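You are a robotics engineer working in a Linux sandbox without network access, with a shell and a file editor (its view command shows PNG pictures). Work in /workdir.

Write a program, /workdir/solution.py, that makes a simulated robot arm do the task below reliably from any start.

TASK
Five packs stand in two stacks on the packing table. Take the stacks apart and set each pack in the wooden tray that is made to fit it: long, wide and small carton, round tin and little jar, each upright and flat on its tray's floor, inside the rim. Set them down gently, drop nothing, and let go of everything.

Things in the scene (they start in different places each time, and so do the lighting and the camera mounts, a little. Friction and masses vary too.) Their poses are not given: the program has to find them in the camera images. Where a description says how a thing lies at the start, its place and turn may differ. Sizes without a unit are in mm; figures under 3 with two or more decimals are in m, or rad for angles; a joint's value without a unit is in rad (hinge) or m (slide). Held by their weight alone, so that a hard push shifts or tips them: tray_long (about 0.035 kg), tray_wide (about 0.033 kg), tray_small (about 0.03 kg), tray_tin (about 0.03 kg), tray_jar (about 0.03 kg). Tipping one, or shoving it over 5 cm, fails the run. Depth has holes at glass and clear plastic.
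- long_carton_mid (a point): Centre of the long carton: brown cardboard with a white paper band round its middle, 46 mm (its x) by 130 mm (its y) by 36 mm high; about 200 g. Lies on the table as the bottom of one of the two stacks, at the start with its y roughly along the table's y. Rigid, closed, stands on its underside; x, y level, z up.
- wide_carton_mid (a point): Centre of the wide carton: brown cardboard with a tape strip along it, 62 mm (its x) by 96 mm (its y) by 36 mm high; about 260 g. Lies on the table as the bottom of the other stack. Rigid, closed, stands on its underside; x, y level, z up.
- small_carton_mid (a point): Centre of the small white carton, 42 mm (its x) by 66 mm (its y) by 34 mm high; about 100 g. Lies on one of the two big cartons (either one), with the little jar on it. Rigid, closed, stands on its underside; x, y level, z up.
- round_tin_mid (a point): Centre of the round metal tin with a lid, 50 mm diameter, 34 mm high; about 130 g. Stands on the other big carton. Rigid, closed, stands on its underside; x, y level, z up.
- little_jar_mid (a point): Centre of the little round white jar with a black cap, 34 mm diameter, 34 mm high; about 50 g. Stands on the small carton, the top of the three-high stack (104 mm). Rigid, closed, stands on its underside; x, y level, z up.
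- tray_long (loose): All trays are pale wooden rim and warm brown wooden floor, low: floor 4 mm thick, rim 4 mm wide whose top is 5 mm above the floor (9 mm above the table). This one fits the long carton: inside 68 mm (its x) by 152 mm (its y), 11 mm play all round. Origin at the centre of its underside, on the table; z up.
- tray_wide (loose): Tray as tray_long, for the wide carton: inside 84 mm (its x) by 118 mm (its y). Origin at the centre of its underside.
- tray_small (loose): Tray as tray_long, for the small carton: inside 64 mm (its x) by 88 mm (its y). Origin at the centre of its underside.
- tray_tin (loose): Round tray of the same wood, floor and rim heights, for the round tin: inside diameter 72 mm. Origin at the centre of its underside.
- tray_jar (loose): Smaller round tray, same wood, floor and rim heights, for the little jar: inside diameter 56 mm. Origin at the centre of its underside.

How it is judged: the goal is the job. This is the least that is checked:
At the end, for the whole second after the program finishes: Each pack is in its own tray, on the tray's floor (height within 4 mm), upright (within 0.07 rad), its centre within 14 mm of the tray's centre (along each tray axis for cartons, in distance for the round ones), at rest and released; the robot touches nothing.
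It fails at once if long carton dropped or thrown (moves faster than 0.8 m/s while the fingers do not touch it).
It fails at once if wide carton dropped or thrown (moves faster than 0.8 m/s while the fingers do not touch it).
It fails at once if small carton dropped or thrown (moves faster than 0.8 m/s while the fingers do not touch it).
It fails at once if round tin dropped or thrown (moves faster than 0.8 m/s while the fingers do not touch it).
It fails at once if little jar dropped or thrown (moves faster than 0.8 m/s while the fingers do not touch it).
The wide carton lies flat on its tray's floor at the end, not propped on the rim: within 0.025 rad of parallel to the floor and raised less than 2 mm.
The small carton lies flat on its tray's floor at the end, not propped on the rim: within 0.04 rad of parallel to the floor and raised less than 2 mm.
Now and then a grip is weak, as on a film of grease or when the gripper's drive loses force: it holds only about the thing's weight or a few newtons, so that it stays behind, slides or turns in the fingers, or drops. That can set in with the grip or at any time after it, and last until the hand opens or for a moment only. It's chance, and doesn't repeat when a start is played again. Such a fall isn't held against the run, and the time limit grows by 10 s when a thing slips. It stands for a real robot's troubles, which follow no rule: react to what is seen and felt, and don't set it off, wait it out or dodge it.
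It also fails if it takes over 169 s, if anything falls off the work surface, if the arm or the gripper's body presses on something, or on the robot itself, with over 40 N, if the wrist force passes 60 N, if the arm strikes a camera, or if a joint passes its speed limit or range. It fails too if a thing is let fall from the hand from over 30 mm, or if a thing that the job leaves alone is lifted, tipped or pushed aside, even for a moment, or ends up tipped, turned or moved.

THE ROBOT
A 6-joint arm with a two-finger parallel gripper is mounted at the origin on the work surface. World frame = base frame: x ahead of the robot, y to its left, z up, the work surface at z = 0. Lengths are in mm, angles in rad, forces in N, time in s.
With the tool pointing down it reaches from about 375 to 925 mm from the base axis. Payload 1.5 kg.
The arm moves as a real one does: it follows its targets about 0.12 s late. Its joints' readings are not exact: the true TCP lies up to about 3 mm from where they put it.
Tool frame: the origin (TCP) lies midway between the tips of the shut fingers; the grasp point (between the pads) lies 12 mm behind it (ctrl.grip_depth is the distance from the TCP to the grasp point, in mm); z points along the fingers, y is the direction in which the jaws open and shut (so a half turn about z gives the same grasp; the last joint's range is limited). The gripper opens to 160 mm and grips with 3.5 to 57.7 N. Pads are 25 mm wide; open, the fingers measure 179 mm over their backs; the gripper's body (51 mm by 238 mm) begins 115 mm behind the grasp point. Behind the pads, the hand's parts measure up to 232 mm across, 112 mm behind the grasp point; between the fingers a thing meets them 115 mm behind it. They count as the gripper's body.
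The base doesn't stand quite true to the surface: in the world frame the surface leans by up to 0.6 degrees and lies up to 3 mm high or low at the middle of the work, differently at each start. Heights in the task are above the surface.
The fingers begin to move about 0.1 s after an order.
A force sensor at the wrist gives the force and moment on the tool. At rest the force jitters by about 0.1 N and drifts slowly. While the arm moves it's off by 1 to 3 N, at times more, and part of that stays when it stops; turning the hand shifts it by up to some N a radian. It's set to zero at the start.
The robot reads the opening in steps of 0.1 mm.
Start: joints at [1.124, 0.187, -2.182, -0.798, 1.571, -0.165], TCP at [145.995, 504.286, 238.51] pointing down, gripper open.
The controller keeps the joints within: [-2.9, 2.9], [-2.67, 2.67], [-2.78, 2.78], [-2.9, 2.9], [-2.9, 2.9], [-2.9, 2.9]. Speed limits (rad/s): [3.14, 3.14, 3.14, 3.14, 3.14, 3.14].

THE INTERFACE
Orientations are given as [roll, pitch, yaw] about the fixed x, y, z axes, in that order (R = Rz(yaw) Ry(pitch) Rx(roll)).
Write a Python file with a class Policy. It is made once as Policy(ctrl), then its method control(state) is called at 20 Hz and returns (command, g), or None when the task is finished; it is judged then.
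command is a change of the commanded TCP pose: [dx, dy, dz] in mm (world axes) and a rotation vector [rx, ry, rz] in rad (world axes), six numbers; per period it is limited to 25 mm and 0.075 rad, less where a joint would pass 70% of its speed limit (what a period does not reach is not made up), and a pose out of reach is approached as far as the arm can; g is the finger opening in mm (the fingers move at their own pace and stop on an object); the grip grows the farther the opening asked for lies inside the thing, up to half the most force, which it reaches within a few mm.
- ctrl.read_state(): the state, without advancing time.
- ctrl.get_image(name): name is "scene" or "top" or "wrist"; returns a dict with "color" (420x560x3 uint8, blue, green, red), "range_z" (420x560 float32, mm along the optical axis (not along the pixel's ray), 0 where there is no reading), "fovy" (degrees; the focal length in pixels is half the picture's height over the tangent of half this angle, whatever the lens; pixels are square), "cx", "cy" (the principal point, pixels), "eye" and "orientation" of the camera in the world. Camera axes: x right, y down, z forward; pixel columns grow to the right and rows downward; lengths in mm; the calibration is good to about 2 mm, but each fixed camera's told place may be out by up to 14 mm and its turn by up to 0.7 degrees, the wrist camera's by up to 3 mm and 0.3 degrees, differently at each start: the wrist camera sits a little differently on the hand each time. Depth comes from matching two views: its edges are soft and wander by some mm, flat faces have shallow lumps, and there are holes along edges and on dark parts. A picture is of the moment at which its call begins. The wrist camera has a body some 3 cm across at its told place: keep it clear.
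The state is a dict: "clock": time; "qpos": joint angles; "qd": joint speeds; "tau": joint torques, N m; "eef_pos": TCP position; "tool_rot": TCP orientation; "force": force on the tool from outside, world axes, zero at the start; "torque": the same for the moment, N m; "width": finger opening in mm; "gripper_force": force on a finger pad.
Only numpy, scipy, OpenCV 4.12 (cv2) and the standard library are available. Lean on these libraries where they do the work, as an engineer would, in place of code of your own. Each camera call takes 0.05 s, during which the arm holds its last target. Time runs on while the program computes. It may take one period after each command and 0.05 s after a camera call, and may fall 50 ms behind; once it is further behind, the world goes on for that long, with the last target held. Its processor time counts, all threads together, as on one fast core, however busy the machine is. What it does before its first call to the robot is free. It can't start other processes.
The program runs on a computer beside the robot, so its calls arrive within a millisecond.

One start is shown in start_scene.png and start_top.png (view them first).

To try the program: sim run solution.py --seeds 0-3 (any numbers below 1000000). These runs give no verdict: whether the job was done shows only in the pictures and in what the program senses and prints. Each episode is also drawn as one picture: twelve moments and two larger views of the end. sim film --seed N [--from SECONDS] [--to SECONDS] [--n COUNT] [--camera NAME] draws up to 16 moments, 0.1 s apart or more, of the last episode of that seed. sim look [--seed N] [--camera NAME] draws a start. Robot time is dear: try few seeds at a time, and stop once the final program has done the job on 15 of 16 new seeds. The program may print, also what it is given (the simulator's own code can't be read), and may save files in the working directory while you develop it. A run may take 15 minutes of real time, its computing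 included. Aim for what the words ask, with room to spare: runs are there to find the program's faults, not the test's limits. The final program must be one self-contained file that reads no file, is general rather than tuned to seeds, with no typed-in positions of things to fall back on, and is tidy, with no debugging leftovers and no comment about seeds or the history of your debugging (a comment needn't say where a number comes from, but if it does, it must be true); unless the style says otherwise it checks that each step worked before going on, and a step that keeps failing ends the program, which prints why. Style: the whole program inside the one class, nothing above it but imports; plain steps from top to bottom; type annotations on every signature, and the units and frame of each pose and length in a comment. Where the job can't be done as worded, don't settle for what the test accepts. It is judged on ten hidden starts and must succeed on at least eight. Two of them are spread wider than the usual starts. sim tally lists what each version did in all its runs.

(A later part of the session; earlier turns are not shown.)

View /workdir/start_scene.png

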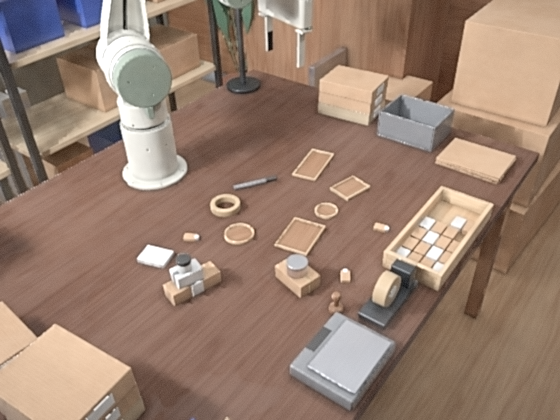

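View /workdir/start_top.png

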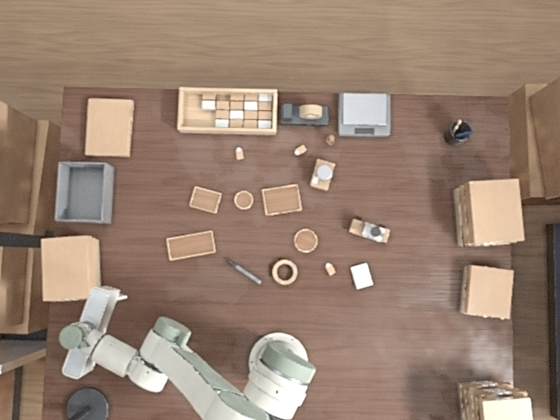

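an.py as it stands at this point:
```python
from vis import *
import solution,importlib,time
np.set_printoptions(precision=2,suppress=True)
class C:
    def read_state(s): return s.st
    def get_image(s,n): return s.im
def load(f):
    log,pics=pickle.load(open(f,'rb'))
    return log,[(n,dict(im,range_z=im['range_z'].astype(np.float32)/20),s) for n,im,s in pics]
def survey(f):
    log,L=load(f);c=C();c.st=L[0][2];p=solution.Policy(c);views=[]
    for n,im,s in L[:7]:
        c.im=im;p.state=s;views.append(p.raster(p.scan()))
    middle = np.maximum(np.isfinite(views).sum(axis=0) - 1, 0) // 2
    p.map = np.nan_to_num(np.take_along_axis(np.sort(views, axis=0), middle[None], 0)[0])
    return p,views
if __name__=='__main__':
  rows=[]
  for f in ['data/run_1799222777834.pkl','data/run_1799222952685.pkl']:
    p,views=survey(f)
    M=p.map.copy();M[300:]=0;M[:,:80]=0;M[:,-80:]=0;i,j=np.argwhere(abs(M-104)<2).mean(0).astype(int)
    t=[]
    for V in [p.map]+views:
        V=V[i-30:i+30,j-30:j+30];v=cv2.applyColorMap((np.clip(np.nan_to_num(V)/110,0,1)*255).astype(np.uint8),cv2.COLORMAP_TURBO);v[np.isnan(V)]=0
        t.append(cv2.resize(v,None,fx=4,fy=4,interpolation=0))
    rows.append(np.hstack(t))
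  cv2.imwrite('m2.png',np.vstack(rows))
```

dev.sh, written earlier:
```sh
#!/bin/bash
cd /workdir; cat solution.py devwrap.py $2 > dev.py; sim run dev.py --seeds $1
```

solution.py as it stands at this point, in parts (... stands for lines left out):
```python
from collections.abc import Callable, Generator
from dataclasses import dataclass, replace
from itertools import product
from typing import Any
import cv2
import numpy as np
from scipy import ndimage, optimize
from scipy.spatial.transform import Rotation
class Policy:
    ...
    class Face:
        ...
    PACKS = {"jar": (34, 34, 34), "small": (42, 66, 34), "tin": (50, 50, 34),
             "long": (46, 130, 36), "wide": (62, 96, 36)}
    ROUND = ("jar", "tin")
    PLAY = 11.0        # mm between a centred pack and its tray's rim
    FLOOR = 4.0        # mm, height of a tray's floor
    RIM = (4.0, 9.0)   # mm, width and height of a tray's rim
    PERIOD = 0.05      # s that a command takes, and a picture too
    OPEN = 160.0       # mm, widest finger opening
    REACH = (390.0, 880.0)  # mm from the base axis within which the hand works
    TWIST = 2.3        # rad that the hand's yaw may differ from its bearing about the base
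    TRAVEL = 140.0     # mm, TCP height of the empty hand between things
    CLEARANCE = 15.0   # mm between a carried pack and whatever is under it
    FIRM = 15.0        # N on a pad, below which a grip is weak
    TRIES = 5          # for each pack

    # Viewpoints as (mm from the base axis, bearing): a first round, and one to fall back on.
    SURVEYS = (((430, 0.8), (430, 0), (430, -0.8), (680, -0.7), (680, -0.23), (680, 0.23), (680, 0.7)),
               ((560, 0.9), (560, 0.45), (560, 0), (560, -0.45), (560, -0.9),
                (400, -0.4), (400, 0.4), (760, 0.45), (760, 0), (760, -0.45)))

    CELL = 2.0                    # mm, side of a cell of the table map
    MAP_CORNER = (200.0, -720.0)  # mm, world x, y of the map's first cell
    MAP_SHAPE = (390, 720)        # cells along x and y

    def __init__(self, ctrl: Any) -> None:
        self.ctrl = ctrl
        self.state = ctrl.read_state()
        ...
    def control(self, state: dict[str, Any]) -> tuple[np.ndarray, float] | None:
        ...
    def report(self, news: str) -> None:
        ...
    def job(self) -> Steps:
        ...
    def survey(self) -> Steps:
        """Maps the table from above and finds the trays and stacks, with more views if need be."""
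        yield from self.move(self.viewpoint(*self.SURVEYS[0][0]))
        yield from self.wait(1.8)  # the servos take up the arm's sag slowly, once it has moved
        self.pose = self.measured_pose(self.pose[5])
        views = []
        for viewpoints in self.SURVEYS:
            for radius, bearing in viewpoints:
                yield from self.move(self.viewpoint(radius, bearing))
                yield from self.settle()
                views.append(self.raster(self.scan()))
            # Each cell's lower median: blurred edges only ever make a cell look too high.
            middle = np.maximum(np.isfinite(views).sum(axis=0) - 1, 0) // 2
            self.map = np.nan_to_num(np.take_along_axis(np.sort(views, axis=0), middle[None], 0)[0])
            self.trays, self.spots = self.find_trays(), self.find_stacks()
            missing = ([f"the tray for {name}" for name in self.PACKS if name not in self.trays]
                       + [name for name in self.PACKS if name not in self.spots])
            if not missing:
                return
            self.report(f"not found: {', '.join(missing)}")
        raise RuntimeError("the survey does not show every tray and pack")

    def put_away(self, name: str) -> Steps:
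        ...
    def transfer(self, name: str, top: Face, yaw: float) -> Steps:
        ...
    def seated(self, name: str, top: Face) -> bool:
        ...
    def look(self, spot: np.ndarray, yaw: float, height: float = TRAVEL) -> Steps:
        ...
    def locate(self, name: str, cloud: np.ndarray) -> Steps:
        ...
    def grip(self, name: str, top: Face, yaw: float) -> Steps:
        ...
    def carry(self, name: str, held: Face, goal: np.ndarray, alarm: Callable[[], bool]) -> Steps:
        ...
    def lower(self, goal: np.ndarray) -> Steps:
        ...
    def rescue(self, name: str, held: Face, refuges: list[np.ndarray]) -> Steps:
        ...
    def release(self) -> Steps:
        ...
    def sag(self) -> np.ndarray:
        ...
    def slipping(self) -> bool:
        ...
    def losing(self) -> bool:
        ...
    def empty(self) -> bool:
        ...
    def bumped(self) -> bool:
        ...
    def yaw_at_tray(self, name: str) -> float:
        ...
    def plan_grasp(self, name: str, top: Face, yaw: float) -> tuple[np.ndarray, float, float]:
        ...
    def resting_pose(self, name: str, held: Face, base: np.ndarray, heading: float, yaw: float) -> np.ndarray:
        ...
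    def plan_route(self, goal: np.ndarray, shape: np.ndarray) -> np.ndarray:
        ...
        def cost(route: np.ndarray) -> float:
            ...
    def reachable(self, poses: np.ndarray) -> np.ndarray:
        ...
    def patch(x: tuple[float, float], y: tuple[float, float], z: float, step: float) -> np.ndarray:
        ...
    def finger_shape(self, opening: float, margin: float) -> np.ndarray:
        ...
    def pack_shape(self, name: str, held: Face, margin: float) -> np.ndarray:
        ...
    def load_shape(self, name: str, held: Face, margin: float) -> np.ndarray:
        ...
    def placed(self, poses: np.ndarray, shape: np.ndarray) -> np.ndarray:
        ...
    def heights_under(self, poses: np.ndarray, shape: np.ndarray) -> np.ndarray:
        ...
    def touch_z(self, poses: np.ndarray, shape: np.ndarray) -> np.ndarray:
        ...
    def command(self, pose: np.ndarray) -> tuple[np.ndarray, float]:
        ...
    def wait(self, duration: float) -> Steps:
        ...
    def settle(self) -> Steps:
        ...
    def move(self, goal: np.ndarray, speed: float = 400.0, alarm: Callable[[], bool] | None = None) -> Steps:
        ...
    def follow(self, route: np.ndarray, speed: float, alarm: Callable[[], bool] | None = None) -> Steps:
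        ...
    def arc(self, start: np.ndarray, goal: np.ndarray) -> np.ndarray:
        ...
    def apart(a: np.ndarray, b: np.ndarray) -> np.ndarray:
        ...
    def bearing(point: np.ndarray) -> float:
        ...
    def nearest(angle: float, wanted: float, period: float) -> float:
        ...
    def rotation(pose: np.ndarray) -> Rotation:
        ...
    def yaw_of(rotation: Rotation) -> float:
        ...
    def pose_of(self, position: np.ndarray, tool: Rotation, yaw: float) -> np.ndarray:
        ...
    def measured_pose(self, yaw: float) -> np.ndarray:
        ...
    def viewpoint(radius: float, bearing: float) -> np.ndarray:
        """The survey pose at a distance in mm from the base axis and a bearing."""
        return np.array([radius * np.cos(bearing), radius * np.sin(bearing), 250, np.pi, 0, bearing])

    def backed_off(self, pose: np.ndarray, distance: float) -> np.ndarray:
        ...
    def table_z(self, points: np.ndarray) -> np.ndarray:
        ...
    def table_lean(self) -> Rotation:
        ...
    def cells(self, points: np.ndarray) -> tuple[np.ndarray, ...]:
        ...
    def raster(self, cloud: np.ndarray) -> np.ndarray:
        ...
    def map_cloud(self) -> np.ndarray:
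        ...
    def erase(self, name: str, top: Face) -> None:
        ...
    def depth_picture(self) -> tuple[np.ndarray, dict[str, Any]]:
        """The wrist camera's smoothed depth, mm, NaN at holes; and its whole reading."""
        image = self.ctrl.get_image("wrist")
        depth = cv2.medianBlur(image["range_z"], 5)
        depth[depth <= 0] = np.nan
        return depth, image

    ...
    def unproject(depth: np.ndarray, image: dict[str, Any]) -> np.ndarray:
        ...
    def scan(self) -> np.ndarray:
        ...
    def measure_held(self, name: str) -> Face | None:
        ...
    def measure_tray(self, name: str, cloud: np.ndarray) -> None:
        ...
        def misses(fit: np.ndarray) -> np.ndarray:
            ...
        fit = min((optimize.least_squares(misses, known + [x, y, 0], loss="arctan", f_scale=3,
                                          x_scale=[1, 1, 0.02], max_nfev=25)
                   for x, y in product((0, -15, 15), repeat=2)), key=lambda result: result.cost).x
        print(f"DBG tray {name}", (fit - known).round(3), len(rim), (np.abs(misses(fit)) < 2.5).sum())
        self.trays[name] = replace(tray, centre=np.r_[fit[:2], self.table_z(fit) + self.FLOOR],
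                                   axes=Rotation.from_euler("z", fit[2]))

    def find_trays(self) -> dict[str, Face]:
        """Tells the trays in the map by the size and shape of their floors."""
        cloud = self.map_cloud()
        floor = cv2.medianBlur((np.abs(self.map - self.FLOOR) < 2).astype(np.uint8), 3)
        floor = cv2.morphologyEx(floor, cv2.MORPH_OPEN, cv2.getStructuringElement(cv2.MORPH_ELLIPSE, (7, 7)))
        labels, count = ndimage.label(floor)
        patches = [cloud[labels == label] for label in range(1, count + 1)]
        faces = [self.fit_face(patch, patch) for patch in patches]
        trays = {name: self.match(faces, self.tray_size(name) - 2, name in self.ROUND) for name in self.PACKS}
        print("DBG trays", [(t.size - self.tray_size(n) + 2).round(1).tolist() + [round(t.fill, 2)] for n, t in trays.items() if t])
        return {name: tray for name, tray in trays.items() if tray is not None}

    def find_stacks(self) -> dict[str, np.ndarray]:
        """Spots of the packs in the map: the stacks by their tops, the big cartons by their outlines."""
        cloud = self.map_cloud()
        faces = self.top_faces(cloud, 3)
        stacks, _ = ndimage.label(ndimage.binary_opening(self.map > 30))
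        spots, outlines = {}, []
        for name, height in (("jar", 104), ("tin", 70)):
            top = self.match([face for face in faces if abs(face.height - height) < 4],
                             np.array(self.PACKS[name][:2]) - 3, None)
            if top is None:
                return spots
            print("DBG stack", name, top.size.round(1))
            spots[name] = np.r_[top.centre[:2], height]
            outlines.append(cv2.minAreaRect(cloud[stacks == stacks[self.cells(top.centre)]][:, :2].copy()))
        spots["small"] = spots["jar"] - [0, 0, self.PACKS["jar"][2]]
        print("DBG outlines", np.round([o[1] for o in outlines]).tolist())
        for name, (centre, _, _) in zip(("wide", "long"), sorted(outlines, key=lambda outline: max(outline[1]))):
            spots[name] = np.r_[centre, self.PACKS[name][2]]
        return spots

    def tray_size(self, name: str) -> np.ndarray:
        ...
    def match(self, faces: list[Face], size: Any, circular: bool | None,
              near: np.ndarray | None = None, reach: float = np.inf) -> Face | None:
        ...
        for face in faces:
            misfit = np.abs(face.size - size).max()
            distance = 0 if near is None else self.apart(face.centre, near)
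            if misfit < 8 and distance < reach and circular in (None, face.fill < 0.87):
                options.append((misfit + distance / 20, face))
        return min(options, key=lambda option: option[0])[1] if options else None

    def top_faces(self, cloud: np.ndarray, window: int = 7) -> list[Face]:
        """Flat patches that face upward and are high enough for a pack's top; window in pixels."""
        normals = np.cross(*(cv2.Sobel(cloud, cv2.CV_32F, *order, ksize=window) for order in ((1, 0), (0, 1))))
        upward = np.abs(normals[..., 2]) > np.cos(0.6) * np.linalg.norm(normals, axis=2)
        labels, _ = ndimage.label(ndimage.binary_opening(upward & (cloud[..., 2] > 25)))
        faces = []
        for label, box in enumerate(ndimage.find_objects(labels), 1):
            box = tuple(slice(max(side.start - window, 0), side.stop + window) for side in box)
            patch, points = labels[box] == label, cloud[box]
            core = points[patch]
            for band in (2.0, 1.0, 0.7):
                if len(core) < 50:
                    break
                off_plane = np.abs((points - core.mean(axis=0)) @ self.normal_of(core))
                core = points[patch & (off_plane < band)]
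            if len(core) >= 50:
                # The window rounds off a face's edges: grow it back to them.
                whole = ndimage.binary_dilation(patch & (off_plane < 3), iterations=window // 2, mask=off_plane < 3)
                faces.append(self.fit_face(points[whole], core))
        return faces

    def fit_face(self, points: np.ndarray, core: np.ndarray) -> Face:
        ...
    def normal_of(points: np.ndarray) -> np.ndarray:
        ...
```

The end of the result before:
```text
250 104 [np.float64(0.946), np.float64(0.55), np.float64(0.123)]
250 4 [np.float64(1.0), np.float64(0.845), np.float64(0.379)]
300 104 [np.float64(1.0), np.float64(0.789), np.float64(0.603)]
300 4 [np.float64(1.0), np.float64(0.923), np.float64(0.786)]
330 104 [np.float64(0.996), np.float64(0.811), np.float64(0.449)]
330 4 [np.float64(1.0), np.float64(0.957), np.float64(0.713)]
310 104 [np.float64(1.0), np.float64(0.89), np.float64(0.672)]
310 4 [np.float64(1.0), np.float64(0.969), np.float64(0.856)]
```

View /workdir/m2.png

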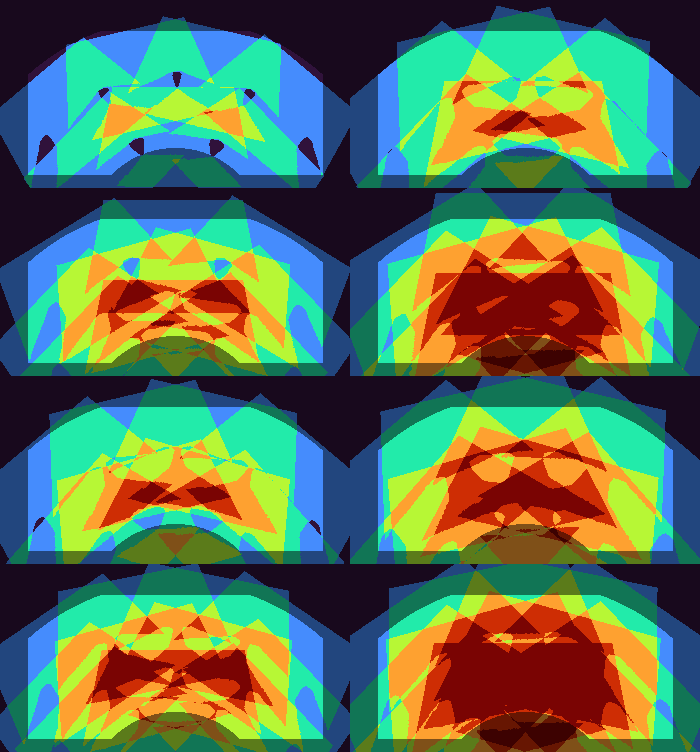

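```bash
cd /workdir; python3 - <<'E'
s=open('solution.py').read()
def between(a,b,new):
    global s
    i=s.index(a);j=s.index(b,i);s=s[:i]+new+s[j:]
def rep(a,b):
    global s
    assert s.count(a)==1,a
    s=s.replace(a,b)
between("    # Viewpoints as","    CELL = 2.0 ",'''    # The survey's viewpoints, as (mm from the base axis, bearing about it).
    VIEWPOINTS = ((420, 0.8), (420, 0), (420, -0.8), (560, -0.8), (560, -0.27), (560, 0.27),
                  (560, 0.8), (730, 0.6), (730, 0.2), (730, -0.2), (730, -0.6))

''')
rep("self.viewpoint(*self.SURVEYS[0][0])","self.viewpoint(*self.VIEWPOINTS[0])")
rep('''        for viewpoints in self.SURVEYS:
            for radius, bearing in viewpoints:
                yield from self.move(self.viewpoint(radius, bearing))
''','''        for outward, sideways in ((0, 0), (50, 0.13)):
            for radius, bearing in self.VIEWPOINTS:
                yield from self.move(self.viewpoint(radius + outward, bearing + sideways))
''')
rep("radius * np.sin(bearing), 250, np.pi","radius * np.sin(bearing), 310, np.pi")
between("    def find_trays(","        trays = {name",'''    def level_faces(self, height: float, band: float) -> list[Face]:
        """Patches of the map that lie within a band of a height, both mm."""
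        level = cv2.medianBlur((np.abs(self.map - height) < band).astype(np.uint8), 3)
        level = cv2.morphologyEx(level, cv2.MORPH_OPEN, cv2.getStructuringElement(cv2.MORPH_ELLIPSE, (7, 7)))
        labels, count = ndimage.label(level)
        cloud = self.map_cloud()
        patches = [cloud[labels == label] for label in range(1, count + 1)]
        return [self.fit_face(patch, patch) for patch in patches]

    def find_trays(self) -> dict[str, Face]:
        """Tells the trays in the map by the size and shape of their floors."""
        faces = self.level_faces(self.FLOOR, 2)
''')
rep("        faces = self.top_faces(cloud, 3)\n","")
rep('''self.match([face for face in faces if abs(face.height - height) < 4],
                             np.array(self.PACKS[name][:2]) - 3, None)''','''self.match(self.level_faces(height, 4), np.array(self.PACKS[name][:2]) - 3, None)''')
rep('''    def top_faces(self, cloud: np.ndarray, window: int = 7) -> list[Face]:
        """Flat patches that face upward and are high enough for a pack's top; window in pixels."""
''','''    def top_faces(self, cloud: np.ndarray) -> list[Face]:
        """Flat patches that face upward, level or leaning, and are high enough for a pack's top."""
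        window = 7  # pixels over which a normal is taken
''')
rep("np.cos(0.6)","np.cos(0.72)")
open('solution.py','w').write(s)
E
cat > inject2.py <<'E'

_Base2 = Policy
class Policy(_Base2):
    """Sets packs down off centre, on the rim, to exercise the recovery."""
    def __init__(s, ctrl):
        s._rng=np.random.default_rng(); s._seen=set(); super().__init__(ctrl)
    def transfer(s, name, top, yaw):
        s._name=name; return (yield from super().transfer(name,top,yaw))
    def lower(s, goal):
        if s._name not in s._seen and s._rng.random()<0.85:
            a=s._rng.uniform(0,6.28); r=s._rng.uniform(16,30); goal=goal+[r*np.cos(a),r*np.sin(a),0,0,0,0]; print('INJECT offset',round(r),round(a,1))
        s._seen.add(s._name)
        return (yield from super().lower(goal))
E
./dev.sh 10,13 inject2.py | grep -v "DBG \(held\)"
```

```text
seed 10: ran (143.14 s, 0.64 s of it while the program computed)
  peaks (forces smoothed over 0.04 s; joint_speed as a share of its limit): {'wrist_N': 11.28, 'joint_speed': 0.43}
  printed:
    DBG trays [[-1.2, -1.2, 0.81], [1.3, 0.9, 0.96], [-2.0, 2.0, 0.79], [1.2, 0.2, 0.97], [0.9, 1.6, 0.98]]
    DBG stack jar [32.5 33.9]
    DBG stack tin [48. 50.]
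    DBG outlines [[51.0, 131.0], [97.0, 64.0]]
    DBG tray jar [ 0.667 -0.418  0.   ] 721 692
    DBG grasp jar cost 0.0 room 10.3 span 34 open 54 h 11 shift 0 size [32.3 33.3] fill 0.81 tilt 0.008
    INJECT offset 28 2.4
    DBG lower gap 4.4 droop -0.0 meas 5.6 F 10.2
    DBG tray jar [-0.199  0.235  0.   ] 654 576
    DBG grasp jar cost 0.0 room 12.0 span 34 open 54 h 11 shift 0 size [32.6 32.9] fill 0.81 tilt 0.005
    DBG lower gap -0.2 droop -0.2 meas 0.4 F 2.5
    DBG tray jar [ 0.187 -0.321  0.   ] 798 702
     43.2 s  jar: seated, 1.4 mm off centre, raised 0.1 mm, tilted 0.002 rad
    DBG tray small [ 1.523 -0.84   0.023] 1447 1410
    DBG grasp small cost 0.0 room 39.8 span 42 open 62 h 11 shift 0 size [41.7 65.8] fill 0.97 tilt 0.002
    INJECT offset 19 2.8
    DBG lower gap 3.5 droop -0.3 meas 5.1 F 10.9
    DBG tray small [ 1.401 -1.442  0.003] 1117 994
     60.5 s  small: not seated, 13.5 mm off centre, raised 4.3 mm, tilted 0.142 rad
    DBG grasp small cost 0.0 room 5.2 span 42 open 62 h 11 shift 3 size [41.9 65.5] fill 0.97 tilt 0.142
    DBG lower gap -0.7 droop -0.2 meas -0.0 F 2.7
    DBG tray small [ 0.608 -0.408 -0.01 ] 1584 1423
     69.0 s  small: seated, 0.9 mm off centre, raised -0.0 mm, tilted 0.005 rad
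    DBG tray tin [0.205 1.628 0.   ] 1003 977
    DBG grasp tin cost 0.0 room 10.6 span 50 open 70 h 11 shift 0 size [48.4 48.9] fill 0.80 tilt 0.003
    INJECT offset 29 0.3
    DBG lower gap 2.9 droop 0.4 meas 4.9 F 10.4
    DBG tray tin [0.468 0.124 0.   ] 816 696
    DBG grasp tin cost 0.0 room 11.8 span 50 open 70 h 11 shift 0 size [48.1 48.4] fill 0.81 tilt 0.005
    DBG lower gap -0.3 droop -0.3 meas 0.3 F 4.7
    DBG tray tin [-0.316 -0.021  0.   ] 1112 1018
     92.1 s  tin: seated, 1.9 mm off centre, raised 0.2 mm, tilted 0.002 rad
    DBG tray long [ 2.400e+00 -2.063e+00 -1.000e-03] 2181 2065
    DBG grasp long cost 0.4 room 10.4 span 46 open 66 h 11 shift 0 size [ 45.1 130.4] fill 0.98 tilt 0.001
    INJECT offset 17 3.8
    DBG lower gap 2.4 droop -0.2 meas 4.0 F 8.1
    DBG tray long [ 0.201 -1.114  0.01 ] 1464 1197
    108.5 s  long: not seated, 13.9 mm off centre, raised 2.5 mm, tilted 0.039 rad
    DBG grasp long cost 0.0 room 8.5 span 46 open 66 h 11 shift 1 size [ 47.4 130.8] fill 0.97 tilt 0.039
    DBG lower gap -1.1 droop 0.2 meas 0.2 F 3.7
    DBG tray long [ 3.323 -0.193  0.008] 2400 2033
    117.2 s  long: seated, 1.8 mm off centre, raised 0.0 mm, tilted 0.001 rad
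    DBG tray wide [ 3.193 -0.623 -0.011] 1902 1872
    DBG grasp wide cost 2.2 room 10.2 span 62 open 82 h 11 shift 0 size [61.5 95.1] fill 0.98 tilt 0.001
    INJECT offset 28 0.4
    DBG lower gap 2.9 droop 0.2 meas 4.9 F 8.9
    DBG tray wide [ 2.046  0.232 -0.003] 1481 1322
    133.1 s  wide: not seated, 23.8 mm off centre, raised 3.2 mm, tilted 0.109 rad
    DBG grasp wide cost 0.0 room 7.9 span 62 open 82 h 11 shift 3 size [62.4 97.3] fill 0.96 tilt 0.109
    DBG lower gap -0.4 droop -0.1 meas 0.3 F 2.7
    DBG tray wide [ 1.762 -0.078  0.011] 2154 1877
    141.6 s  wide: seated, 0.4 mm off centre, raised 0.1 mm, tilted 0.002 rad
    141.6 s  all five packs are in their trays
    /workdir/data/run_1799223192504.pkl max sag 0.40178832
seed 13: ran (119.09 s, 0.74 s of it while the program computed)
  peaks (forces smoothed over 0.04 s; joint_speed as a share of its limit): {'wrist_N': 11.44, 'joint_speed': 0.43}
  printed:
    DBG trays [[-4.0, 2.0, 0.79], [0.0, 0.0, 0.97], [-2.0, -1.1, 0.81], [2.2, -0.4, 0.98], [0.9, 1.4, 0.98]]
    DBG stack jar [32.5 33.9]
    DBG stack tin [49.3 51.9]
    DBG outlines [[64.0, 98.0], [53.0, 133.0]]
    DBG tray jar [-3.102 -0.375  0.   ] 748 735
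    DBG grasp jar cost 0.0 room 10.6 span 34 open 54 h 11 shift 0 size [32.8 33. ] fill 0.80 tilt 0.007
    DBG lower gap -0.7 droop -0.1 meas 0.3 F 3.2
    DBG tray jar [-0.052  0.064  0.   ] 807 723
     31.8 s  jar: seated, 1.7 mm off centre, raised 0.2 mm, tilted 0.010 rad
    DBG tray small [-3.387e+00  1.042e+00  2.000e-03] 1505 1445
    DBG grasp small cost 0.4 room 10.2 span 42 open 62 h 11 shift 0 size [42.  66.5] fill 0.96 tilt 0.001
    DBG lower gap -0.3 droop -0.4 meas 0.2 F 2.7
    DBG tray small [ 0.217 -0.084  0.002] 1701 1476
     46.7 s  small: seated, 1.8 mm off centre, raised -0.1 mm, tilted 0.003 rad
    DBG tray tin [-0.209  1.089  0.   ] 971 958
    DBG grasp tin cost 0.0 room 10.6 span 50 open 70 h 11 shift 0 size [48.4 49. ] fill 0.80 tilt 0.001
    INJECT offset 22 4.7
    DBG lower gap 3.0 droop 0.2 meas 5.1 F 13.4
    DBG tray tin [-0.029 -0.418  0.   ] 816 738
     59.4 s  tin: not seated, 16.7 mm off centre, raised 3.5 mm, tilted 0.172 rad
    DBG grasp tin cost 0.1 room 6.1 span 50 open 70 h 11 shift 4 size [49.3 49.4] fill 0.80 tilt 0.172
    DBG lower gap -0.7 droop 0.1 meas 0.4 F 5.0
    DBG tray tin [ 0.14  -1.267  0.   ] 1132 1008
     68.2 s  tin: seated, 1.9 mm off centre, raised 0.2 mm, tilted 0.003 rad
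    DBG tray long [-0.671  2.081  0.011] 2481 2100
    DBG grasp long cost 3.0 room 10.5 span 46 open 66 h 11 shift 0 size [ 46.6 130.1] fill 0.97 tilt 0.000
    INJECT offset 17 2.4
    DBG lower gap 2.8 droop -0.2 meas 4.4 F 7.9
    DBG tray long [ 0.048  0.512 -0.007] 2004 1517
     88.5 s  long: not seated, 17.1 mm off centre, raised 2.6 mm, tilted 0.040 rad
    DBG grasp long cost 0.0 room 9.2 span 46 open 66 h 11 shift 1 size [ 46.3 129.5] fill 0.98 tilt 0.040
    DBG lower gap -0.8 droop -0.0 meas 0.1 F 3.0
    DBG tray long [ 1.983  0.484 -0.013] 2758 2111
     97.1 s  long: seated, 2.9 mm off centre, raised 0.1 mm, tilted 0.003 rad
    DBG tray wide [0.145 1.844 0.003] 2087 1860
    DBG grasp wide cost 0.3 room 10.3 span 62 open 82 h 11 shift 0 size [62.1 96.4] fill 0.97 tilt 0.002
    INJECT offset 22 1.6
    DBG lower gap 3.2 droop 0.0 meas 4.7 F 8.1
    DBG tray wide [ 0.074  0.201 -0.004] 1997 1626
    109.1 s  wide: not seated, 22.7 mm off centre, raised 2.9 mm, tilted 0.059 rad
    DBG grasp wide cost 0.0 room 8.7 span 62 open 82 h 11 shift 2 size [62.7 95.3] fill 0.97 tilt 0.059
    DBG lower gap -0.7 droop -0.2 meas 0.2 F 5.0
    DBG tray wide [ 2.659  0.566 -0.004] 2416 1965
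    117.6 s  wide: seated, 1.6 mm off centre, raised 0.1 mm, tilted 0.002 rad
    117.6 s  all five packs are in their trays
    /workdir/data/run_1799223160476.pkl max sag 0.3439026
seed 10 drawn, picture: /workdir/pics/film_21_10.png
seed 13 drawn, picture: /workdir/pics/film_21_13.png
2 run
```

```bash
cd /workdir; cat > holes.py <<'E'
from an import *
import io,contextlib
rng=np.random.default_rng(0);T=[];res={}
for f in sorted(glob.glob('data/run_*')):
    log,L=load(f);c=C();c.st=L[0][2];p=solution.Policy(c)
    for n,im,s in L[7:30]:
        if not 150<s['eef_pos'][2]<180: continue
        c.im=im;p.state=s;cl=p.scan();top=p.match([x for x in p.top_faces(cl) if x.height>100],(34,34),True)
        if top is None: continue
        m=(p.apart(cl,top.centre)<19)&(cl[...,2]>100);m=cv2.morphologyEx(m.astype(np.uint8),cv2.MORPH_CLOSE,np.ones((15,15)))>0
        col=cv2.imdecode(im['color'],1);print(f[-10:],'cap grey',col[m].mean().round(),'holes',(im['range_z'][m]==0).mean().round(3))
        for frac in(.1,.25,.4):
            N=cv2.GaussianBlur(rng.normal(size=m.shape),(0,0),2.0);z=im['range_z'].copy();z[m&(N<np.quantile(N,frac))]=0
            c.im=dict(im,range_z=z);t2=p.match([x for x in p.top_faces(p.scan()) if x.height>100],(34,34),True)
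            res.setdefault(frac,[]).append(np.nan if t2 is None else round(float(p.apart(t2.centre,top.centre)),1))
        break
for k,v in res.items():print(k,v)
E
python3 holes.py
```

```text
290501.pkl cap grey 106.0 holes 0.011
294711.pkl cap grey 91.0 holes 0.012
304403.pkl cap grey 85.0 holes 0.01
331768.pkl cap grey 104.0 holes 0.011
539584.pkl cap grey 87.0 holes 0.026
548985.pkl cap grey 92.0 holes 0.004
584035.pkl cap grey 98.0 holes 0.011
772252.pkl cap grey 110.0 holes 0.011
776615.pkl cap grey 85.0 holes 0.012
777834.pkl cap grey 114.0 holes 0.007
795325.pkl cap grey 100.0 holes 0.007
893912.pkl cap grey 87.0 holes 0.011
952685.pkl cap grey 92.0 holes 0.009
160476.pkl cap grey 88.0 holes 0.006
192504.pkl cap grey 118.0 holes 0.005
0.1 [3.9, 1.2, nan, 0.7, 0.0, 2.2, 2.5, 3.4, 1.1, 1.4, 0.1, 0.4, 2.1, 0.4, 0.4]
0.25 [2.1, nan, nan, 0.6, nan, nan, nan, nan, 1.0, nan, nan, nan, 1.2, nan, nan]
0.4 [nan, nan, nan, nan, nan, nan, nan, nan, nan, nan, nan, nan, nan, nan, nan]
```

```bash
cd /workdir; python3 - <<'E'
s=open('solution.py').read()
def rep(a,b):
    global s
    assert s.count(a)==1,a
    s=s.replace(a,b)
rep('''        """The wrist camera's smoothed depth, mm, NaN at holes; and its whole reading."""
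        image = self.ctrl.get_image("wrist")
        depth = cv2.medianBlur(image["range_z"], 5)
        depth[depth <= 0] = np.nan
''','''        """The wrist camera's depth in mm, small holes filled and large ones NaN; and its reading."""
        image = self.ctrl.get_image("wrist")
        distance, nearest = ndimage.distance_transform_edt(image["range_z"] <= 0, return_indices=True)
        depth = cv2.medianBlur(image["range_z"][tuple(nearest)], 5)
        depth[distance > 6] = np.nan
''')
s=''.join(l for l in s.splitlines(True) if 'DBG' not in l)
open('solution.py','w').write(s)
E
python3 holes.py | tail -3; awk 'length>110{print FILENAME": "FNR": "length}' solution.py; cat solution.py
```

```text
0.1 [0.0, 0.1, 0.1, 0.0, 0.0, 0.0, 0.1, 0.0, 0.0, 0.0, 0.0, 0.0, 0.0, 0.6, 0.1]
0.25 [0.3, 0.2, 0.3, 0.0, 0.4, 0.1, 0.0, 0.2, 0.2, 0.6, 0.2, 0.8, 0.2, 0.6, 0.3]
0.4 [0.2, 0.2, 0.3, 0.5, 0.5, 0.4, 0.0, 0.3, 0.5, 0.6, 0.3, 0.0, 0.2, 0.4, 0.3]
solution.py: 218: 111
solution.py: 255: 114
solution.py: 279: 116
solution.py: 355: 124
solution.py: 432: 125
solution.py: 452: 123
solution.py: 453: 113
solution.py: 483: 114
solution.py: 548: 114
solution.py: 633: 113
solution.py: 655: 111
solution.py: 670: 116
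from collections.abc import Callable, Generator
from dataclasses import dataclass, replace
from itertools import product
from typing import Any

import cv2
import numpy as np
from scipy import ndimage, optimize
from scipy.spatial.transform import Rotation


class Policy:
    """Takes two stacks of packs apart and sets each pack in its tray, by the wrist camera.

    Lengths are in mm, angles in rad, forces in N, times in s. Positions are in the
    world frame unless a comment says otherwise. These words keep one meaning throughout:
      height: mm above the table, which is not quite the world's z = 0;
      pose:   the TCP's [x, y, z, roll, pitch, yaw], world frame, roll near pi, yaw unwrapped;
      spot:   [x, y, height] of a thing's top;
      cloud:  rows x columns of [x, y, height], NaN where nothing is known;
      shape:  points on the underside of the hand or its load, tool frame.
    """

    Steps = Generator[tuple[np.ndarray, float], None, Any]

    @dataclass
    class Face:
        """A flat, upward face: the top of a pack or the floor of a tray."""
        centre: np.ndarray  # mm, world frame; tool frame for a "held" face
        axes: Rotation      # face to that frame: x the short side, y the long side, z the normal
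        size: np.ndarray    # mm along the face's x and y
        fill: float         # share of its bounding rectangle that the face covers
        height: float       # mm, of its centre
        tilt: float         # rad between its normal and the table's

    # Size in mm along the pack's own x, y, z; in the order in which the stacks come apart.
    PACKS = {"jar": (34, 34, 34), "small": (42, 66, 34), "tin": (50, 50, 34),
             "long": (46, 130, 36), "wide": (62, 96, 36)}
    ROUND = ("jar", "tin")
    PLAY = 11.0        # mm between a centred pack and its tray's rim
    FLOOR = 4.0        # mm, height of a tray's floor
    RIM = (4.0, 9.0)   # mm, width and height of a tray's rim

    PERIOD = 0.05      # s that a command takes, and a picture too
    OPEN = 160.0       # mm, widest finger opening
    REACH = (390.0, 880.0)  # mm from the base axis within which the hand works
    TWIST = 2.3        # rad that the hand's yaw may differ from its bearing about the base
    TRAVEL = 140.0     # mm, TCP height of the empty hand between things
    CLEARANCE = 15.0   # mm between a carried pack and whatever is under it
    FIRM = 15.0        # N on a pad, below which a grip is weak
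    TRIES = 5          # for each pack

    # The survey's viewpoints, as (mm from the base axis, bearing about it).
    VIEWPOINTS = ((420, 0.8), (420, 0), (420, -0.8), (560, -0.8), (560, -0.27), (560, 0.27),
                  (560, 0.8), (730, 0.6), (730, 0.2), (730, -0.2), (730, -0.6))

    CELL = 2.0                    # mm, side of a cell of the table map
    MAP_CORNER = (200.0, -720.0)  # mm, world x, y of the map's first cell
    MAP_SHAPE = (390, 720)        # cells along x and y

    def __init__(self, ctrl: Any) -> None:
        self.ctrl = ctrl
        self.state = ctrl.read_state()
        self.pose = self.measured_pose(self.state["tool_rot"][2])  # commanded pose
        self.opening = self.OPEN      # mm, commanded finger opening
        self.span = self.OPEN         # mm across the pack where the fingers take it
        self.table = np.zeros(3)      # the table is z = table @ [x, y, 1], mm, world frame
        self.map = np.zeros(self.MAP_SHAPE, np.float32)  # height of each cell, mm
        self.trays: dict[str, Policy.Face] = {}
        self.spots: dict[str, np.ndarray] = {}           # where each pack is thought to be
        self.held_pixels = np.zeros(0, bool)  # where the wrist camera sees the held pack's top
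        self.held_depth = np.zeros(0)         # mm along the optical axis, at those pixels
        self.body = np.vstack([self.patch((-35, 35), (-128, 128), -120, 16),   # shape of the gripper's body
                               self.patch((55, 105), (-35, 35), -175, 16)])    # and of the wrist camera
        self.steps = self.job()

    def control(self, state: dict[str, Any]) -> tuple[np.ndarray, float] | None:
        self.state = state
        try:
            return next(self.steps, None)
        except RuntimeError as reason:
            self.report(f"giving up: {reason}")
            return None

    def report(self, news: str) -> None:
        print(f"{self.state['clock']:5.1f} s  {news}")

    # ------------------------------------------------------------------ the job

    def job(self) -> Steps:
        yield from self.survey()
        pending = list(self.PACKS)
        while pending:
            name = pending.pop(0)
            mishaps = yield from self.put_away(name)
            # A pack that was put away is checked again if another came down beside it.
            pending += [other for other, tray in self.trays.items()
                        if other != name and other not in pending
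                        and any(self.apart(spot, tray.centre) < 150 for spot in mishaps)]
        self.report("all five packs are in their trays")

    def survey(self) -> Steps:
        """Maps the table from above and finds the trays and stacks, with more views if need be."""
        yield from self.move(self.viewpoint(*self.VIEWPOINTS[0]))
        yield from self.wait(1.8)  # the servos take up the arm's sag slowly, once it has moved
        self.pose = self.measured_pose(self.pose[5])
        views = []
        for outward, sideways in ((0, 0), (50, 0.13)):
            for radius, bearing in self.VIEWPOINTS:
                yield from self.move(self.viewpoint(radius + outward, bearing + sideways))
                yield from self.settle()
                views.append(self.raster(self.scan()))
            # Each cell's lower median: blurred edges only ever make a cell look too high.
            middle = np.maximum(np.isfinite(views).sum(axis=0) - 1, 0) // 2
            self.map = np.nan_to_num(np.take_along_axis(np.sort(views, axis=0), middle[None], 0)[0])
            self.trays, self.spots = self.find_trays(), self.find_stacks()
            missing = ([f"the tray for {name}" for name in self.PACKS if name not in self.trays]
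                       + [name for name in self.PACKS if name not in self.spots])
            if not missing:
                return
            self.report(f"not found: {', '.join(missing)}")
        raise RuntimeError("the survey does not show every tray and pack")

    def put_away(self, name: str) -> Steps:
        """Works on a pack until it is seen seated. Returns the spots where it went astray."""
        yaw = self.yaw_at_tray(name)
        mishaps = []
        for tries in range(self.TRIES + 1):
            cloud = yield from self.look(self.trays[name].centre, yaw)
            self.measure_tray(name, cloud)
            if self.apart(self.spots[name], self.trays[name].centre) > 25:
                cloud = yield from self.look(self.spots[name], yaw)
            top = yield from self.locate(name, cloud)
            if self.seated(name, top):
                return mishaps
            if tries:
                mishaps.append(self.spots[name])
            if tries < self.TRIES:
                yield from self.transfer(name, top, yaw)
                yield from self.release()
        raise RuntimeError(f"{name} is not in its tray after {self.TRIES} tries")

    def transfer(self, name: str, top: Face, yaw: float) -> Steps:
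        """Grips a pack and sets it down: in its tray, or sooner if the grip fails."""
        held = yield from self.grip(name, top, yaw)
        if held is None:
            return
        origin = self.pose
        tray = self.trays[name]
        goal = self.resting_pose(name, held, tray.centre, self.yaw_of(tray.axes), yaw)
        if (yield from self.carry(name, held, goal, self.slipping)):
            held = self.measure_held(name) or held
            goal = self.resting_pose(name, held, tray.centre, self.yaw_of(tray.axes), goal[5])
            yield from self.lower(goal)
        else:
            self.report(f"{name}: the grip is slipping")
            yield from self.rescue(name, held, [origin, goal])
        self.spots[name] = np.r_[self.pose[:2], self.pose[2] + 25]

    def seated(self, name: str, top: Face) -> bool:
        """Whether a pack with this top lies flat on its tray's floor, near the middle."""
        offset = self.apart(top.centre, self.trays[name].centre)
        raised = top.height - self.PACKS[name][2] - self.FLOOR
        good = offset < 8 and abs(raised) < 1.6 and top.tilt < (0.05 if name in self.ROUND else 0.02)
        if offset < 25:
            self.report(f"{name}: {'seated' if good else 'not seated'}, {offset:.1f} mm off centre, "
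                        f"raised {raised:.1f} mm, tilted {top.tilt:.3f} rad")
        return good

    # ------------------------------------------------------------------ handling

    def look(self, spot: np.ndarray, yaw: float, height: float = TRAVEL) -> Steps:
        """Returns a cloud taken from above a spot, and enters it in the map."""
        yaw = self.bearing(spot) + np.clip(yaw - self.bearing(spot), -2, 2)
        xy = spot[:2] - 45 * np.array([np.cos(yaw), np.sin(yaw)])  # the camera is ahead of the TCP
        xy *= np.clip(np.linalg.norm(xy), *self.REACH) / np.linalg.norm(xy)
        goal = np.r_[xy, self.table_z(xy) + max(height, spot[2] + 60), np.pi, 0, yaw]
        safe = self.touch_z(self.arc(self.pose, goal), self.finger_shape(self.OPEN, 10)).max() + 20
        if self.pose[2] < safe:
            yield from self.move(np.r_[self.pose[:2], safe, self.pose[3:]])
        goal[2] = max(goal[2], safe)
        self.opening = self.OPEN
        yield from self.move(goal)
        yield from self.settle()
        cloud = self.scan()
        heights = self.raster(cloud[self.apart(cloud, spot) < 140])
        self.map = np.where(np.isfinite(heights), heights, self.map)
        return cloud

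    def locate(self, name: str, cloud: np.ndarray) -> Steps:
        """Returns a pack's top, from this cloud of its spot or from further looks if it has strayed."""
        size, circular, spot = self.PACKS[name][:2], name in self.ROUND, self.spots[name]
        top = self.match(self.top_faces(cloud), size, circular, spot, 100)
        if top is None:
            cloud = yield from self.look(spot, self.pose[5], 280)
            top = self.match(self.top_faces(cloud), size, circular, spot, 300)
        if top is not None and (self.apart(top.centre, spot) > 25 or self.pose[2] > 250):
            cloud = yield from self.look(top.centre, self.pose[5])
            top = self.match(self.top_faces(cloud), size, circular, top.centre, 30)
        if top is None:
            raise RuntimeError(f"{name} is not to be seen standing upright")
        self.spots[name] = np.r_[top.centre[:2], top.height]
        return top

    def grip(self, name: str, top: Face, yaw: float) -> Steps:
        """Closes the fingers on a pack. Returns its top as held, or None if the grip is no good."""
        self.erase(name, top)
        grasp, self.span, self.opening = self.plan_grasp(name, top, yaw)
        yield from self.move(self.backed_off(grasp, 45))
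        yield from self.settle()
        if not (yield from self.move(grasp, 80, self.bumped)):
            self.report(f"{name}: the fingers met something on the way down")
            return None
        yield from self.settle()
        self.opening = self.span - 10
        yield from self.wait(0.55)
        held = self.measure_held(name)
        if held is None or abs(self.state["width"] - self.span) > 4 or self.state["gripper_force"] < self.FIRM:
            self.report(f"{name}: poor grip, {self.state['width']:.1f} mm wide, "
                        f"{self.state['gripper_force']:.1f} N")
            return None
        return held

    def carry(self, name: str, held: Face, goal: np.ndarray, alarm: Callable[[], bool]) -> Steps:
        """Lifts the held pack and takes it to just above a pose. False if the alarm stopped it."""
        route = self.plan_route(goal, self.load_shape(name, held, 8))
        arrived = ((yield from self.follow(np.array([self.pose, route[0]]), 80, alarm))
                   and (yield from self.follow(route, 200, alarm)))
        yield from self.settle()
        return arrived and not alarm()

    def lower(self, goal: np.ndarray) -> Steps:
        """Brings the held pack down, ever slower, until it is felt to touch at about this pose."""
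        yield from self.move(np.r_[goal[:2], self.pose[2], goal[3:]])
        yield from self.settle()
        free = self.state["force"][2]
        droop = self.pose[2] - self.state["eef_pos"][2]
        while True:
            gap = self.pose[2] - droop - goal[2] - np.median(self.sag())
            self.state = self.ctrl.read_state()
            if gap > 2 and self.state["force"][2] - free > 4:
                yield from self.settle()  # the arm's own motion can feel like a touch
            if self.state["force"][2] - free > (4 if gap > 2 else 2) or gap < -3:
                break
            yield self.command(self.pose - [0, 0, np.clip(0.35 * (gap - 1.5), 0.4, 5), 0, 0, 0])
        yield self.command(self.pose + [0, 0, 0.5, 0, 0, 0])  # takes back what the arm's lag added

    def rescue(self, name: str, held: Face, refuges: list[np.ndarray]) -> Steps:
        """Sets a slipping pack down at the nearest of these poses or on the nearest bare table."""
        if self.empty():
            return
        held = self.measure_held(name) or held
        poses = self.pose + [[x, y, 0, 0, 0, 0] for x, y in product(range(-120, 121, 10), repeat=2)]
        bare = self.heights_under(poses, self.load_shape(name, held, 8)) < 3
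        goal = min([*refuges, *poses[bare & self.reachable(poses)]], key=lambda pose: self.apart(pose, self.pose))
        if self.apart(goal, self.pose) > 6:
            yield from self.carry(name, held, goal, self.losing)
            held = self.measure_held(name) or held
        if not self.empty():
            touch = self.touch_z(self.pose[None], self.load_shape(name, held, -2))[0]
            yield from self.lower(np.r_[self.pose[:2], touch, self.pose[3:]])

    def release(self) -> Steps:
        """Opens the fingers a little and draws them straight back."""
        self.opening = max(self.opening, self.span + 10, min(self.state["width"] + 10, self.OPEN))
        yield from self.wait(0.45)
        if self.state["gripper_force"] > 2:
            self.opening = min(self.opening + 15, self.OPEN)
< truncated lines 284-443 >
...ray, speed: float, alarm: Callable[[], bool] | None = None) -> Steps:
        """Goes through poses at a top speed in mm/s, easing in and out. False if the alarm stopped it."""
        legs = np.diff(route, axis=0)
        lever = 300  # mm of travel that one rad of turning counts for
        run = np.r_[0, np.cumsum(np.hypot(np.linalg.norm(legs[:, :3], axis=1), lever * np.linalg.norm(legs[:, 3:], axis=1)))]
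        if run[-1] < 0.01:
            return True
        ramp = min(0.5, np.sqrt(run[-1] / 600))  # s to reach speed
        duration = max(run[-1] / speed, ramp) + ramp
        times = np.linspace(0, duration, 200)
        done = np.cumsum(np.sin(np.pi / 2 * np.minimum(np.minimum(times, duration - times) / ramp, 1)) ** 2)
        time = 0.0
        while time < duration:
            before = self.ctrl.read_state()["clock"]
            if alarm is not None and alarm():
                return False
            time += self.PERIOD + min(self.ctrl.read_state()["clock"] - before, self.PERIOD)
            along = np.interp(time, times, done) / done[-1] * run[-1]
            yield self.command(np.array([np.interp(along, run, column) for column in route.T]))
        return True

    def arc(self, start: np.ndarray, goal: np.ndarray) -> np.ndarray:
        """Poses about 10 mm apart from start to goal, curving round the base."""
        count = int(self.apart(start, goal) / 10) + 3
        radius, bearing = np.linspace(*([np.linalg.norm(pose[:2]), self.bearing(pose)] for pose in (start, goal)), count).T
        return np.c_[radius * np.cos(bearing), radius * np.sin(bearing), np.linspace(start[2:], goal[2:], count)]

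    # ------------------------------------------------------------------ geometry

    @staticmethod
    def apart(a: np.ndarray, b: np.ndarray) -> np.ndarray:
        """Level distance between world points, mm."""
        return np.linalg.norm(a[..., :2] - b[..., :2], axis=-1)

    @staticmethod
    def bearing(point: np.ndarray) -> float:
        """Angle of a world point about the base axis."""
        return np.arctan2(point[1], point[0])

    @staticmethod
    def nearest(angle: float, wanted: float, period: float) -> float:
        """The angle, give or take whole periods, that lies nearest to wanted."""
        return angle + period * np.round((wanted - angle) / period)

    @staticmethod
    def rotation(pose: np.ndarray) -> Rotation:
        return Rotation.from_euler("xyz", pose[..., 3:])

    @staticmethod
    def yaw_of(rotation: Rotation) -> float:
        return rotation.as_euler("xyz")[2]

    def pose_of(self, position: np.ndarray, tool: Rotation, yaw: float) -> np.ndarray:
        """The pose of a world position and orientation, its yaw unwrapped to near the given one."""
        roll, pitch, heading = tool.as_euler("xyz")
        return np.r_[position, self.nearest(roll, np.pi, 2 * np.pi), pitch, self.nearest(heading, yaw, 2 * np.pi)]

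    def measured_pose(self, yaw: float) -> np.ndarray:
        return self.pose_of(self.state["eef_pos"], Rotation.from_euler("xyz", self.state["tool_rot"]), yaw)

    @staticmethod
    def viewpoint(radius: float, bearing: float) -> np.ndarray:
        """The survey pose at a distance in mm from the base axis and a bearing."""
        return np.array([radius * np.cos(bearing), radius * np.sin(bearing), 310, np.pi, 0, bearing])

    def backed_off(self, pose: np.ndarray, distance: float) -> np.ndarray:
        """The pose drawn back along the fingers by a distance in mm."""
        return pose - np.r_[self.rotation(pose).apply([0, 0, distance]), 0, 0, 0]

    def table_z(self, points: np.ndarray) -> np.ndarray:
        """World z of the table under world points, mm."""
        return points[..., 0] * self.table[0] + points[..., 1] * self.table[1] + self.table[2]

    def table_lean(self) -> Rotation:
        """Turns the world's z axis into the table's normal."""
        return Rotation.from_rotvec([self.table[1], -self.table[0], 0])

    # ------------------------------------------------------------------ the table map

    def cells(self, points: np.ndarray) -> tuple[np.ndarray, ...]:
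        """Map indices of world points; points off the map fall on its border."""
        return tuple(np.clip(np.rint((points[..., axis] - self.MAP_CORNER[axis]) / self.CELL).astype(int),
                             0, self.MAP_SHAPE[axis] - 1) for axis in (0, 1))

    def raster(self, cloud: np.ndarray) -> np.ndarray:
        """The cloud's greatest height in each map cell, mm; NaN where it has no point."""
        points = cloud[np.isfinite(cloud[..., 2])]
        heights = np.full(self.MAP_SHAPE, np.nan, np.float32)
        np.fmax.at(heights, self.cells(points), points[:, 2])
        return heights

    def map_cloud(self) -> np.ndarray:
        xy = np.dstack(np.indices(self.MAP_SHAPE)) * self.CELL + self.MAP_CORNER
        return np.dstack([xy, self.map]).astype(np.float32)

    def erase(self, name: str, top: Face) -> None:
        """Takes a pack out of the map, down to its lowest point."""
        x, y, tall = self.PACKS[name]
        local = self.patch((-x / 2 - 5, x / 2 + 5), (-y / 2 - 5, y / 2 + 5), 0, 1)
        if name in self.ROUND:
            local = local[np.linalg.norm(local, axis=1) <= x / 2 + 5]
        points = top.centre + top.axes.apply(np.vstack([local, local - [0, 0, tall]]))
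        cells = self.cells(points)
        self.map[cells] = np.minimum(self.map[cells], max((points[:, 2] - self.table_z(points)).min(), 0))

    # ------------------------------------------------------------------ seeing

    def depth_picture(self) -> tuple[np.ndarray, dict[str, Any]]:
        """The wrist camera's depth in mm, small holes filled and large ones NaN; and its reading."""
        image = self.ctrl.get_image("wrist")
        distance, nearest = ndimage.distance_transform_edt(image["range_z"] <= 0, return_indices=True)
        depth = cv2.medianBlur(image["range_z"][tuple(nearest)], 5)
        depth[distance > 6] = np.nan
        return depth, image

    @staticmethod
    def unproject(depth: np.ndarray, image: dict[str, Any]) -> np.ndarray:
        """Each pixel's point, mm, world frame."""
        rows, columns = np.indices(depth.shape)
        focal = depth.shape[0] / 2 / np.tan(np.radians(image["fovy"]) / 2)
        points = np.dstack([(columns - image["cx"]) / focal * depth, (rows - image["cy"]) / focal * depth, depth])
        camera = Rotation.from_euler("xyz", image["orientation"]).as_matrix()
        return cv2.transform(points.astype(np.float32), np.c_[camera, image["eye"]])

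    def scan(self) -> np.ndarray:
        """Cloud of what lies below the hand. Fits the table's plane anew."""
        points = self.unproject(*self.depth_picture())
        hand = (points[..., 2] > self.state["eef_pos"][2] - 12).astype(np.uint8)
        points[cv2.dilate(hand, np.ones((9, 9), np.uint8)) > 0] = np.nan
        sample = points[::6, ::6].reshape(-1, 3).astype(float)
        for band in (15, 6, 3, 1.5, 1, 1):
            near = sample[np.abs(sample[:, 2] - self.table_z(sample)) < band]
            if len(near) < 200:
                raise RuntimeError("the wrist camera does not see the table")
            self.table = np.linalg.lstsq(np.c_[near[:, :2], np.ones(len(near))], near[:, 2])[0]
        points[..., 2] -= self.table_z(points)
        return points

    def measure_held(self, name: str) -> Face | None:
        """The top of the pack between the fingers, in the tool frame; None if it is not there."""
        depth, image = self.depth_picture()
        points = self.unproject(depth, image)
        cloud = np.dstack([points[..., :2], points[..., 2] - self.table_z(points)]).astype(np.float32)
        pose = self.measured_pose(self.pose[5])
        faces = [face for face in self.top_faces(cloud) if face.centre[2] > pose[2]]
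        top = self.match(faces, self.PACKS[name][:2], name in self.ROUND, pose, 40)
        if top is None:
            return None
        local = (points - top.centre) @ top.axes.as_matrix()
        self.held_pixels = (np.abs(local) < [*(0.3 * top.size), 2]).all(axis=2)
        self.held_depth = depth[self.held_pixels]
        to_tool = self.rotation(pose).inv()
        return replace(top, centre=to_tool.apply(top.centre - pose[:3]), axes=to_tool * top.axes)

    def measure_tray(self, name: str, cloud: np.ndarray) -> None:
        """Fits a tray's outline to its rim, which a pack may partly hide."""
        tray = self.trays[name]
        half = self.tray_size(name) / 2 + self.RIM[0] / 2
        rim = cloud[(np.abs(cloud[..., 2] - self.RIM[1] + 0.5) < 2)
                    & (self.apart(cloud, tray.centre) < np.linalg.norm(half) + 30)][:, :2].astype(float)

        def misses(fit: np.ndarray) -> np.ndarray:
            """Distance of each rim point from the outline at fit = [x, y, yaw], mm."""
            cos, sin = np.cos(fit[2]), np.sin(fit[2])
            local = (rim - fit[:2]) @ [[cos, -sin], [sin, cos]]
            if name in self.ROUND:
                return np.linalg.norm(rim - fit[:2], axis=1) - half[0]
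            return (np.abs(local) - half).max(axis=1)

        if len(rim) < 200:
            raise RuntimeError(f"the tray for {name} is not to be seen")
        known = np.r_[tray.centre[:2], self.yaw_of(tray.axes)]
        fit = min((optimize.least_squares(misses, known + [x, y, 0], loss="arctan", f_scale=3,
                                          x_scale=[1, 1, 0.02], max_nfev=25)
                   for x, y in product((0, -15, 15), repeat=2)), key=lambda result: result.cost).x
        self.trays[name] = replace(tray, centre=np.r_[fit[:2], self.table_z(fit) + self.FLOOR],
                                   axes=Rotation.from_euler("z", fit[2]))

    def level_faces(self, height: float, band: float) -> list[Face]:
        """Patches of the map that lie within a band of a height, both mm."""
        level = cv2.medianBlur((np.abs(self.map - height) < band).astype(np.uint8), 3)
        level = cv2.morphologyEx(level, cv2.MORPH_OPEN, cv2.getStructuringElement(cv2.MORPH_ELLIPSE, (7, 7)))
        labels, count = ndimage.label(level)
        cloud = self.map_cloud()
        patches = [cloud[labels == label] for label in range(1, count + 1)]
        return [self.fit_face(patch, patch) for patch in patches]

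    def find_trays(self) -> dict[str, Face]:
        """Tells the trays in the map by the size and shape of their floors."""
        faces = self.level_faces(self.FLOOR, 2)
        trays = {name: self.match(faces, self.tray_size(name) - 2, name in self.ROUND) for name in self.PACKS}
        return {name: tray for name, tray in trays.items() if tray is not None}

    def find_stacks(self) -> dict[str, np.ndarray]:
        """Spots of the packs in the map: the stacks by their tops, the big cartons by their outlines."""
        cloud = self.map_cloud()
        stacks, _ = ndimage.label(ndimage.binary_opening(self.map > 30))
        spots, outlines = {}, []
        for name, height in (("jar", 104), ("tin", 70)):
            top = self.match(self.level_faces(height, 4), np.array(self.PACKS[name][:2]) - 3, None)
            if top is None:
                return spots
            spots[name] = np.r_[top.centre[:2], height]
            outlines.append(cv2.minAreaRect(cloud[stacks == stacks[self.cells(top.centre)]][:, :2].copy()))
        spots["small"] = spots["jar"] - [0, 0, self.PACKS["jar"][2]]
        for name, (centre, _, _) in zip(("wide", "long"), sorted(outlines, key=lambda outline: max(outline[1]))):
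            spots[name] = np.r_[centre, self.PACKS[name][2]]
        return spots

    def tray_size(self, name: str) -> np.ndarray:
        """Inside size of a pack's tray, mm along its own x and y."""
        return np.array(self.PACKS[name][:2]) + 2 * self.PLAY

    def match(self, faces: list[Face], size: Any, circular: bool | None,
              near: np.ndarray | None = None, reach: float = np.inf) -> Face | None:
        """The face that best fits a size, a shape and a world point, if any is within reach; mm."""
        options = []
        for face in faces:
            misfit = np.abs(face.size - size).max()
            distance = 0 if near is None else self.apart(face.centre, near)
            if misfit < 8 and distance < reach and circular in (None, face.fill < 0.87):
                options.append((misfit + distance / 20, face))
        return min(options, key=lambda option: option[0])[1] if options else None

    def top_faces(self, cloud: np.ndarray) -> list[Face]:
        """Flat patches that face upward, level or leaning, and are high enough for a pack's top."""
        window = 7  # pixels over which a normal is taken
        normals = np.cross(*(cv2.Sobel(cloud, cv2.CV_32F, *order, ksize=window) for order in ((1, 0), (0, 1))))
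        upward = np.abs(normals[..., 2]) > np.cos(0.72) * np.linalg.norm(normals, axis=2)
        labels, _ = ndimage.label(ndimage.binary_opening(upward & (cloud[..., 2] > 25)))
        faces = []
        for label, box in enumerate(ndimage.find_objects(labels), 1):
            box = tuple(slice(max(side.start - window, 0), side.stop + window) for side in box)
            patch, points = labels[box] == label, cloud[box]
            core = points[patch]
            for band in (2.0, 1.0, 0.7):
                if len(core) < 50:
                    break
                off_plane = np.abs((points - core.mean(axis=0)) @ self.normal_of(core))
                core = points[patch & (off_plane < band)]
            if len(core) >= 50:
                # The window rounds off a face's edges: grow it back to them.
                whole = ndimage.binary_dilation(patch & (off_plane < 3), iterations=window // 2, mask=off_plane < 3)
                faces.append(self.fit_face(points[whole], core))
        return faces

    def fit_face(self, points: np.ndarray, core: np.ndarray) -> Face:
        """The face that points outline, in the plane of its core; both [x, y, height], mm."""
        middle = core.mean(axis=0, dtype=float)
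        normal = self.normal_of(core)
        plane = Rotation.align_vectors([normal], [[0, 0, 1]])[0]
        hull = cv2.convexHull(plane.apply(points - middle, inverse=True)[:, :2].astype(np.float32))
        centre, size, degrees = cv2.minAreaRect(hull)
        turn = np.radians(degrees) + (np.pi / 2 if size[0] > size[1] else 0)
        centre = middle + plane.apply([*centre, 0])
        return self.Face(centre=centre + [0, 0, self.table_z(centre)],
                         axes=self.table_lean() * plane * Rotation.from_euler("z", turn),
                         size=np.sort(size), fill=cv2.contourArea(hull) / max(size[0] * size[1], 1),
                         height=centre[2], tilt=np.arccos(normal[2]))

    @staticmethod
    def normal_of(points: np.ndarray) -> np.ndarray:
        """Upward unit normal of the plane that fits the points best."""
        normal = np.linalg.eigh(np.cov(points.T))[1][:, 0]
        return normal if normal[2] > 0 else -normal
```

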